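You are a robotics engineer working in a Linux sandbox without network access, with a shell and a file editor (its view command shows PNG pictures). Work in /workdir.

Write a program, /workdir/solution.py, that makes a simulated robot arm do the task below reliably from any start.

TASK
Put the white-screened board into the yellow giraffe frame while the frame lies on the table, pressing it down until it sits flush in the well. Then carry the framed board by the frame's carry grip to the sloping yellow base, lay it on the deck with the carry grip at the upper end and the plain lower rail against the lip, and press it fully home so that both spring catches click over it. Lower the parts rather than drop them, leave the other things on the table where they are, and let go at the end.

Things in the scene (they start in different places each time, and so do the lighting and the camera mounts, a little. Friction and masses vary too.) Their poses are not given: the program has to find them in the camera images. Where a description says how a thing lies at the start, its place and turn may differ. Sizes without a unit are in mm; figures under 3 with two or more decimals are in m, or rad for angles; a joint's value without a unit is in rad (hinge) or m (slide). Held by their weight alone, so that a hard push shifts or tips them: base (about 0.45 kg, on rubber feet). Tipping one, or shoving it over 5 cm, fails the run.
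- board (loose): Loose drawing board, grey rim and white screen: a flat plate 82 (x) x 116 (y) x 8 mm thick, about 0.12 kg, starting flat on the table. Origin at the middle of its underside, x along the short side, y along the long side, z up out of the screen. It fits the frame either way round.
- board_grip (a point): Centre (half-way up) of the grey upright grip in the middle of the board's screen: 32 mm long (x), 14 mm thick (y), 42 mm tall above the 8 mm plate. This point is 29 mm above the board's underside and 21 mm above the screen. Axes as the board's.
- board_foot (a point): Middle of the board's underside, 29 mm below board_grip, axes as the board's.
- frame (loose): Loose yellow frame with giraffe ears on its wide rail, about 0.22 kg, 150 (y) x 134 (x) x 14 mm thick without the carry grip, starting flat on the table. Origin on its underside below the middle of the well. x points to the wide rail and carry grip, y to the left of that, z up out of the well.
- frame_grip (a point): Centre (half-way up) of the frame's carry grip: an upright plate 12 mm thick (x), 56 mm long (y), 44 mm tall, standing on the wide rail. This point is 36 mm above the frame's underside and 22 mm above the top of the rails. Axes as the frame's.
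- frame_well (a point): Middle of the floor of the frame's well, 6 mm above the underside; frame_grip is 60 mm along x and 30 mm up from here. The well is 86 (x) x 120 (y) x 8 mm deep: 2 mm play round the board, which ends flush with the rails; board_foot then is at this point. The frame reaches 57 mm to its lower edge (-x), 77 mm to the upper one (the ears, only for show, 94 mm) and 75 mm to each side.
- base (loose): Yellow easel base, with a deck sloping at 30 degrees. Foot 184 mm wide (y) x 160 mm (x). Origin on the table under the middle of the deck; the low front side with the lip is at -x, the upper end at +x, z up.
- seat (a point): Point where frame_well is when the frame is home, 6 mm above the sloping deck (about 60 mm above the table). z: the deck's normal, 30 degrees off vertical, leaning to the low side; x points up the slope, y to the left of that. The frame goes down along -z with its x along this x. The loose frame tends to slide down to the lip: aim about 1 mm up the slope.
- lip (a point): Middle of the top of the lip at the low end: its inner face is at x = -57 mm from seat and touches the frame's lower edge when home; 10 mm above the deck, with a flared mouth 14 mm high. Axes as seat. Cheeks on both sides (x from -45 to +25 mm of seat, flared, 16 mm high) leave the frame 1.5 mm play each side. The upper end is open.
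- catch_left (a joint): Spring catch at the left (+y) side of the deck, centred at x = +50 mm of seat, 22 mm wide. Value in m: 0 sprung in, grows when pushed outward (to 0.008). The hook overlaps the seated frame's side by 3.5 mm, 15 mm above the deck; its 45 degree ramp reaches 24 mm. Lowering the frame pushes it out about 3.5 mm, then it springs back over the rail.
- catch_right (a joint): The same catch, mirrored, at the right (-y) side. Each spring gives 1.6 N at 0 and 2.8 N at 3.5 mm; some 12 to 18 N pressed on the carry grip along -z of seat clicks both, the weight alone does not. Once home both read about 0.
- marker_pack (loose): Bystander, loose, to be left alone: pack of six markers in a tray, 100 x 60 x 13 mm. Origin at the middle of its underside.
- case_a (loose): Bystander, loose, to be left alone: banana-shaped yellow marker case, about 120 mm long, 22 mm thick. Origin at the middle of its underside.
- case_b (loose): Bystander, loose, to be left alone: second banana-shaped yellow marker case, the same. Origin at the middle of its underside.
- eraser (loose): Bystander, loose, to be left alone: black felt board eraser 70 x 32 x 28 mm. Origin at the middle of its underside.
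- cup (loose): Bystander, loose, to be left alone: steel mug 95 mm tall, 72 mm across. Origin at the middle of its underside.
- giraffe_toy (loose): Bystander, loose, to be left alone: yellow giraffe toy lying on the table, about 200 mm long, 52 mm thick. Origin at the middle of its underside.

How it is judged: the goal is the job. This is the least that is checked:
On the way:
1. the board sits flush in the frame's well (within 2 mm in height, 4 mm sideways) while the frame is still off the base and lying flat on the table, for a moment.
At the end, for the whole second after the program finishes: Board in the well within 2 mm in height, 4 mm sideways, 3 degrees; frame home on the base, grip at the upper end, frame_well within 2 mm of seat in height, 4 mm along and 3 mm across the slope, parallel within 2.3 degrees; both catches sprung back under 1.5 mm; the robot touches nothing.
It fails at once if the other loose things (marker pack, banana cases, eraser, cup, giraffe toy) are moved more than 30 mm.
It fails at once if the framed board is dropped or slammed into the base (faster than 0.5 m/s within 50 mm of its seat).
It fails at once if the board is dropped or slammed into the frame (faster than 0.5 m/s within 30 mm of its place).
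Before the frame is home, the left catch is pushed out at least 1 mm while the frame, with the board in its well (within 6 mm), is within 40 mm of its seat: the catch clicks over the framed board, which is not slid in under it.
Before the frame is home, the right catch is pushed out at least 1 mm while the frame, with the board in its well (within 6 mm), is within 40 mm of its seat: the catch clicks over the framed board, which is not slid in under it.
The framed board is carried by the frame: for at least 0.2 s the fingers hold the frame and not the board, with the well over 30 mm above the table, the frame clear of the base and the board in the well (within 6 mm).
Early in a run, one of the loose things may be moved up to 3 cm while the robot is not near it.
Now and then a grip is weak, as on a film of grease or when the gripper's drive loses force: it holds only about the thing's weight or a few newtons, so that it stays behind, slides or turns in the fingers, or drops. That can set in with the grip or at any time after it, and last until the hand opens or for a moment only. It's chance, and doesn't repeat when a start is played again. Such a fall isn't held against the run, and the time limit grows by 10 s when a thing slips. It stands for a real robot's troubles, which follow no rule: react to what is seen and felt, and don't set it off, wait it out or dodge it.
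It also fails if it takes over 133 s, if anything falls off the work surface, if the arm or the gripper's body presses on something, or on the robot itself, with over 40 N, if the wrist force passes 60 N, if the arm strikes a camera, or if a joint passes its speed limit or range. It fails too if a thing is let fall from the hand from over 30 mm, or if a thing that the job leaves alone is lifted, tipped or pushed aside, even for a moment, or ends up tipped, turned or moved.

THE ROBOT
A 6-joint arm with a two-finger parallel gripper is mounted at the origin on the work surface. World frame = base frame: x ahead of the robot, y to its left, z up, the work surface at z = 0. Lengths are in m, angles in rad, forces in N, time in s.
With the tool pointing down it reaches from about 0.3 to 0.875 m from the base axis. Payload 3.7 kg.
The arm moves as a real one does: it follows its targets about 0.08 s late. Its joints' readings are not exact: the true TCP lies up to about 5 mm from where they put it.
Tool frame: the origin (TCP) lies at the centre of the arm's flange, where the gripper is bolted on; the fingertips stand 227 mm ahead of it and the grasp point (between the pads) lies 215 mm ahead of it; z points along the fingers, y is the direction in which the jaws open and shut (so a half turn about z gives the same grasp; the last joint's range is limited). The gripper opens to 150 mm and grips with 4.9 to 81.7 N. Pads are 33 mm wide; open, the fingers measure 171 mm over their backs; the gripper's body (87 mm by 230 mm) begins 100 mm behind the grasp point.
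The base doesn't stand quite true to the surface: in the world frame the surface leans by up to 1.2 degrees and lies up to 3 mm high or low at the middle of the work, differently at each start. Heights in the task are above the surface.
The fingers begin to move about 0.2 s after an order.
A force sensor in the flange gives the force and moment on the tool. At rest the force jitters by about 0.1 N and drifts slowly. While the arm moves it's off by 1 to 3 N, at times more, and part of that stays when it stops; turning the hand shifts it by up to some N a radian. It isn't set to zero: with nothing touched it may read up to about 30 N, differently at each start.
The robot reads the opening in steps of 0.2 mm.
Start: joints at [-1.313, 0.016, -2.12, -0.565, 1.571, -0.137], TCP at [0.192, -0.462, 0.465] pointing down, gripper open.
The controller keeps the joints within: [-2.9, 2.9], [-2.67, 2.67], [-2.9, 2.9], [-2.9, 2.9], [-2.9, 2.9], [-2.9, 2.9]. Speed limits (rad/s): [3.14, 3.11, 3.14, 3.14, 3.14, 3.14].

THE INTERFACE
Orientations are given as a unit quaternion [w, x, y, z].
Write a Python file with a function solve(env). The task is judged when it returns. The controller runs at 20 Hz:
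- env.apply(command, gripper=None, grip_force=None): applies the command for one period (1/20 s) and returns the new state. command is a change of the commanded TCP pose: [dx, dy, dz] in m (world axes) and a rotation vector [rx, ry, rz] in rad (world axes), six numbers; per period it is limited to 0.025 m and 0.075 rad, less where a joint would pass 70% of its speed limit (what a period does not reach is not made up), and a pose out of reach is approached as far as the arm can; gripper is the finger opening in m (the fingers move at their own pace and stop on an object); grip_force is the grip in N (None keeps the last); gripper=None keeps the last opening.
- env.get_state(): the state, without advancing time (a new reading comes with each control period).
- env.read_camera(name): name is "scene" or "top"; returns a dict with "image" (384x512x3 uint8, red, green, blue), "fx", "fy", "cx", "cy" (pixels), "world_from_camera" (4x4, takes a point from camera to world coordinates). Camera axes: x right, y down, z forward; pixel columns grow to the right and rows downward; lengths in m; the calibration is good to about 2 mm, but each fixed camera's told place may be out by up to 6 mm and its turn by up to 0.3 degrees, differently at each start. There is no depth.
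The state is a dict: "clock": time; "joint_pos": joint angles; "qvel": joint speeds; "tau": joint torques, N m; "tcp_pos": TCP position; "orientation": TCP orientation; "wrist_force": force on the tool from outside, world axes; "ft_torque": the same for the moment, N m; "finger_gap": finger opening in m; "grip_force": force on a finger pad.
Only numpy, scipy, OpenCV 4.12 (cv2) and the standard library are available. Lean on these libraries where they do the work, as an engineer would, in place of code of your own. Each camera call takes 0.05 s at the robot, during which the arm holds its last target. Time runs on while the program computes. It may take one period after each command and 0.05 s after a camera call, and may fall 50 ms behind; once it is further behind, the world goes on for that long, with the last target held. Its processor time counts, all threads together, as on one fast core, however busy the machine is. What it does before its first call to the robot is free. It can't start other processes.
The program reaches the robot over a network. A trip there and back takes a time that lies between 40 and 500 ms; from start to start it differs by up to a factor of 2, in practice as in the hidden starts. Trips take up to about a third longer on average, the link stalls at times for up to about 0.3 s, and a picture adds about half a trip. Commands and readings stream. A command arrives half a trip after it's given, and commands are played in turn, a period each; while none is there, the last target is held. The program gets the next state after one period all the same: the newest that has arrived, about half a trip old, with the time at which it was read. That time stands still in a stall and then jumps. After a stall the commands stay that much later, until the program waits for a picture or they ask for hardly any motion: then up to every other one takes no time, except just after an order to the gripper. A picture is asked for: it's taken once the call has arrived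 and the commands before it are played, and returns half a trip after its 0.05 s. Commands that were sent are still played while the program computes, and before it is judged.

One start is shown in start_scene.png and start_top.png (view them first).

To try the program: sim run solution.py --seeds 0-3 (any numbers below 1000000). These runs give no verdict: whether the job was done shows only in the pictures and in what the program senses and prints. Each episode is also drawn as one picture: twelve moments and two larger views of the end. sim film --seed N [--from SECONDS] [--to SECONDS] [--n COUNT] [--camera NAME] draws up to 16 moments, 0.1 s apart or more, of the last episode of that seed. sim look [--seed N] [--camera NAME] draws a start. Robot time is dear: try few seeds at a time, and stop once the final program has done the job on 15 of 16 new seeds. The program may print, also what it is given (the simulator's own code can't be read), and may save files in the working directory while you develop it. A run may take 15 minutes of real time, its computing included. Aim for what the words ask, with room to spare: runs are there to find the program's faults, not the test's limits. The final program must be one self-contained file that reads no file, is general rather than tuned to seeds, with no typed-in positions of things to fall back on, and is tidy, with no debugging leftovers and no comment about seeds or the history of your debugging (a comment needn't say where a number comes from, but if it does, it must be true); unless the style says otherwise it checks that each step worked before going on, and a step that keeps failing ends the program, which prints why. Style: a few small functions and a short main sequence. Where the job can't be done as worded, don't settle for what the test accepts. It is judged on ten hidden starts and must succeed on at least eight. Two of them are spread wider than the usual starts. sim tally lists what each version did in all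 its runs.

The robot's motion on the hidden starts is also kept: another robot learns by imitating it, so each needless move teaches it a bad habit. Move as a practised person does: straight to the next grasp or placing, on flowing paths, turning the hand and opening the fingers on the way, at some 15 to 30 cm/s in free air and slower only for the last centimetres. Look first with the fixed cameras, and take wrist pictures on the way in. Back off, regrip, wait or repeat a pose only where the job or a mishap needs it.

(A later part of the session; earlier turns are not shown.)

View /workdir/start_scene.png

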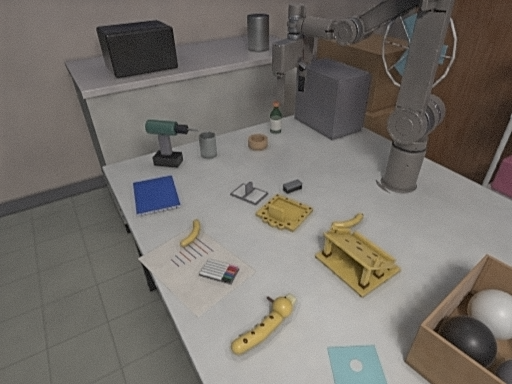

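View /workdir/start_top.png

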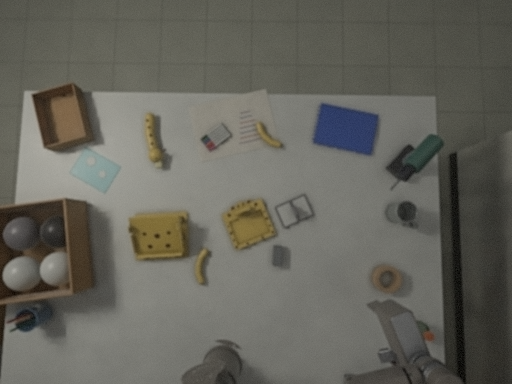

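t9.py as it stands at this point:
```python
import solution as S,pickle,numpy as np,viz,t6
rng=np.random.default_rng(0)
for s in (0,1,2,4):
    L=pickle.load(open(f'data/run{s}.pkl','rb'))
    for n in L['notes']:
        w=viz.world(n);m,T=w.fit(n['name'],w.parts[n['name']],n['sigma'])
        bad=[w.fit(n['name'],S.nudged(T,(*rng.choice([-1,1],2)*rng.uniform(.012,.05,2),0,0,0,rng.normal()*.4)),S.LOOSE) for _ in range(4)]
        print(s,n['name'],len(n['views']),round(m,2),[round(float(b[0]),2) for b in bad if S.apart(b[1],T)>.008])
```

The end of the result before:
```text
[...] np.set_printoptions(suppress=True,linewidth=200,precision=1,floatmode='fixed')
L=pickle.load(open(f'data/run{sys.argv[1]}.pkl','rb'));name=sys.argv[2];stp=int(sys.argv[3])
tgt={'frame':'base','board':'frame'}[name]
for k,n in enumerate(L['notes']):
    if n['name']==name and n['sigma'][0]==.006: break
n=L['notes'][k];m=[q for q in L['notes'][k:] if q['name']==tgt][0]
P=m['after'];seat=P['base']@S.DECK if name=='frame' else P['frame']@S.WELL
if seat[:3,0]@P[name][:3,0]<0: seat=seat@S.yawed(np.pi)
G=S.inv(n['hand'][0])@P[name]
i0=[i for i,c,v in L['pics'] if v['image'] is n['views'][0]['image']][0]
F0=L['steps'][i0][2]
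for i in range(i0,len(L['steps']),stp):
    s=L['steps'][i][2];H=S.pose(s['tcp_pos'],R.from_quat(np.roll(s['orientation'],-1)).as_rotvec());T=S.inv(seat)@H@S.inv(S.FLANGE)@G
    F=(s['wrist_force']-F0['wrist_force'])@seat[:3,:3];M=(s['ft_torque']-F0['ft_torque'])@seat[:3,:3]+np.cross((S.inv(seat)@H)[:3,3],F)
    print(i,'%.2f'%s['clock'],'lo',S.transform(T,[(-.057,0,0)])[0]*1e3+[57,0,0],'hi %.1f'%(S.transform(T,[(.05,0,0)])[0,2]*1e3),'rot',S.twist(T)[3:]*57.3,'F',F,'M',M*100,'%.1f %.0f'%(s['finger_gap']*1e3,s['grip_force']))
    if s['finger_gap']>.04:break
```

```bash
cd /workdir && export OMP_NUM_THREADS=1 OPENBLAS_NUM_THREADS=1; sed -n 793,830p solution.py; python3 - <<'E'
import pickle,numpy as np,glob
np.set_printoptions(suppress=True,linewidth=200,precision=3)
for s in [0,1,2,3,4,6,7,8,9,10]:
    L=pickle.load(open(f'data/run{s}.pkl','rb'))
    q=np.array([x[2]['joint_pos'] for x in L['steps']]);p=np.array([x[2]['tcp_pos'] for x in L['steps']])
    i=q[:,2].argmin();j=q[:,3].argmin()
    b=L['notes'][0]['parts']['base'] if L['notes'] else np.eye(4)
    print(s,'base',b[:2,3],'yaw %.2f'%np.arctan2(b[1,0],b[0,0]),'q3min',q[i],p[i],'q4min',q[j],len(q),i)
L=pickle.load(open('data/run8.pkl','rb'))
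for x in L['steps'][-30:]: print(x[2]['clock'],x[2]['joint_pos'],x[2]['tcp_pos'],x[2]['tau'])
E
```

View /workdir/pics/film_26_8.png

```text
def solve(env):
    world, arm = World(env), Arm(env)
    if not any(world.survey() for _ in range(3)):
        print('Stopped: cannot find the board, the frame and the base in both pictures.')
        return
    for attempt in range(5):
        try:
            if attempt:
                take_stock(arm, world)
            if not world.framed:
                insert_board(arm, world)
            if not world.in_place('frame'):
                mount_frame(arm, world)
            print('Done: the framed board is home on the base.')
            return
        except Mishap as mishap:
            print(f'Mishap: {mishap}.')
    print('Stopped: too many mishaps.')
0 base [0.655 0.144] yaw -0.25 q3min [-0.805  0.22  -2.341 -0.982  1.575 -0.579] [ 0.384 -0.3    0.356] q4min [ 0.21   0.868 -2.139 -2.071  1.29   1.945] 409 36
1 base [0.46  0.344] yaw 0.02 q3min [ 0.02   0.288 -2.678 -1.62   1.567  0.334] [0.392 0.076 0.35 ] q4min [ 0.68   0.839 -2.41  -2.249  1.17   2.113] 439 305
2 base [ 0.425 -0.365] yaw -0.18 q3min [-0.346 -0.143 -2.617 -0.9    1.581  1.363] [ 0.358 -0.056  0.379] q4min [-1.04   0.823 -2.516 -2.249  2.083 -2.293] 456 45
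3 base [0.481 0.24 ] yaw 0.00 q3min [ 0.348  0.057 -2.671 -1.365  1.496  1.91 ] [0.329 0.188 0.385] q4min [ 0.479  0.963 -2.548 -2.594  1.268  1.942] 709 513
4 base [ 0.503 -0.287] yaw -0.02 q3min [-0.329 -0.215 -2.623 -0.835  1.565  0.716] [ 0.346 -0.047  0.388] q4min [-0.809  0.789 -2.445 -2.179  2.027 -2.239] 721 52
6 base [ 0.666 -0.08 ] yaw 0.18 q3min [-0.784  0.205 -2.331 -0.959  1.567 -0.087] [ 0.39  -0.293  0.362] q4min [-0.325  0.865 -2.18  -2.084  1.889 -1.978] 430 34
7 base [0.434 0.238] yaw -0.11 q3min [ 0.499  0.577 -2.646 -2.105  1.286 -1.022] [0.336 0.245 0.347] q4min [ 0.533  0.893 -2.577 -2.491  1.18  -1.043] 421 305
8 base [0.481 0.025] yaw -0.12 q3min [-0.071  0.68  -2.736 -2.367  1.536  1.612] [0.386 0.039 0.346] q4min [-0.071  0.68  -2.736 -2.367  1.536  1.612] 408 407
9 base [0.585 0.195] yaw -0.22 q3min [-0.55  -0.34  -2.613 -0.703  1.569  1.466] [ 0.311 -0.111  0.405] q4min [ 0.346  0.832 -2.285 -2.138  1.215  2.023] 553 148
10 base [0.591 0.205] yaw 0.13 q3min [-0.695  0.091 -2.389 -0.901  1.569  1.15 ] [ 0.39  -0.236  0.379] q4min [ 0.28   0.891 -2.328 -2.325  1.489 -1.448] 479 37
26.6667 [-0.464  0.469 -2.144 -1.043  1.566 -0.087] [ 0.536 -0.192  0.313] [  6.812 -49.899   8.308  -6.237   0.168   0.8  ]
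26.7167 [-0.46   0.437 -2.151 -1.033  1.57  -0.053] [ 0.533 -0.188  0.327] [  6.925 -33.237   4.563  -5.37    0.216   0.887]
26.75 [-0.455  0.415 -2.159 -1.032  1.573 -0.024] [ 0.531 -0.184  0.336] [  6.72  -27.203   3.732  -5.776   0.218   0.808]
26.8 [-0.447  0.385 -2.176 -1.036  1.578  0.027] [ 0.526 -0.176  0.347] [  5.988 -21.998   4.769  -7.642   0.197   0.686]
26.85 [-0.438  0.358 -2.199 -1.05   1.583  0.087] [ 0.52  -0.167  0.356] [  5.    -18.6     7.199  -7.506   0.131   0.503]
26.9 [-0.427  0.334 -2.225 -1.074  1.588  0.151] [ 0.513 -0.157  0.363] [  4.204 -15.544   8.815  -7.542   0.064   0.49 ]
26.9583 [-0.413  0.314 -2.259 -1.112  1.594  0.23 ] [ 0.505 -0.146  0.368] [  3.706 -13.305   9.663  -7.659   0.128   0.402]
27.0 [-0.403  0.303 -2.284 -1.145  1.598  0.289] [ 0.5   -0.137  0.371] [  3.716 -12.722   9.893  -7.711   0.086   0.336]
27.05 [-0.39   0.295 -2.316 -1.19   1.602  0.36 ] [ 0.493 -0.127  0.373] [  3.717 -13.762  10.252  -7.693   0.113   0.34 ]
27.1167 [-0.372  0.292 -2.358 -1.257  1.607  0.456] [ 0.484 -0.113  0.373] [  3.849 -16.081  10.91   -7.768   0.08    0.35 ]
27.1667 [-0.357  0.292 -2.391 -1.312  1.609  0.529] [ 0.477 -0.103  0.373] [ 3.951 -9.87  11.21  -7.963  0.133  0.322]
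27.2 [-0.347  0.294 -2.412 -1.351  1.61   0.579] [ 0.472 -0.096  0.373] [ 3.943 -8.139 10.972 -7.887  0.121  0.272]
27.2417 [-0.334  0.299 -2.438 -1.4    1.611  0.641] [ 0.467 -0.088  0.372] [ 4.109 -6.752 10.51  -7.897  0.13   0.268]
27.3083 [-0.312  0.311 -2.478 -1.484  1.611  0.741] [ 0.458 -0.074  0.371] [ 4.232 -6.581  9.862 -7.89   0.007  0.28 ]
27.3583 [-0.295  0.324 -2.508 -1.549  1.611  0.817] [ 0.451 -0.064  0.37 ] [ 4.273 -6.375  9.492 -8.014 -0.321  0.309]
27.4083 [-0.277  0.341 -2.536 -1.617  1.609  0.893] [ 0.444 -0.054  0.369] [ 4.323 -6.     8.994 -7.996 -0.244  0.326]
29.2917 [-0.071  0.679 -2.735 -2.363  1.536  1.612] [0.386 0.039 0.346] [ -2.193 -26.711   0.523  -6.925  -0.099   0.179]
30.5083 [-0.071  0.679 -2.735 -2.363  1.536  1.612] [0.386 0.039 0.346] [ -2.203 -26.747   0.544  -6.895  -0.019   0.195]
30.55 [-0.071  0.679 -2.735 -2.363  1.536  1.612] [0.386 0.039 0.346] [ -2.146 -26.702   0.529  -7.003  -0.035   0.21 ]
30.6167 [-0.071  0.679 -2.735 -2.363  1.536  1.612] [0.386 0.039 0.346] [ -2.198 -26.73    0.523  -6.917  -0.015   0.176]
30.6583 [-0.071  0.679 -2.735 -2.363  1.536  1.612] [0.386 0.039 0.346] [ -2.219 -26.722   0.529  -6.963  -0.012   0.159]
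30.7083 [-0.071  0.679 -2.735 -2.363  1.536  1.612] [0.386 0.039 0.346] [ -2.175 -26.728   0.556  -6.992  -0.05    0.207]
30.7583 [-0.071  0.679 -2.735 -2.363  1.536  1.612] [0.386 0.039 0.346] [ -2.219 -26.706   0.524  -6.959  -0.069   0.199]
30.8167 [-0.071  0.679 -2.735 -2.363  1.536  1.612] [0.386 0.039 0.346] [ -2.259 -26.715   0.506  -6.944  -0.016   0.223]
30.8667 [-0.071  0.679 -2.735 -2.363  1.536  1.612] [0.386 0.039 0.346] [ -2.233 -26.709   0.529  -6.971  -0.011   0.151]
30.9083 [-0.071  0.679 -2.735 -2.363  1.536  1.612] [0.386 0.039 0.346] [ -2.183 -26.737   0.543  -6.985  -0.042   0.201]
30.95 [-0.071  0.679 -2.735 -2.363  1.536  1.612] [0.386 0.039 0.346] [ -2.216 -26.676   0.507  -6.925  -0.028   0.2  ]
30.9833 [-0.071  0.679 -2.735 -2.363  1.536  1.612] [0.386 0.039 0.346] [ -2.168 -26.734   0.538  -6.932  -0.026   0.207]
31.0333 [-0.071  0.679 -2.736 -2.363  1.536  1.612] [0.386 0.039 0.346] [ -2.199 -18.106   0.264  -7.522   0.009   0.185]
31.075 [-0.071  0.68  -2.736 -2.367  1.536  1.612] [0.386 0.039 0.346] [-2.147 -0.609 -0.777 -8.808 -0.07   0.133]
```

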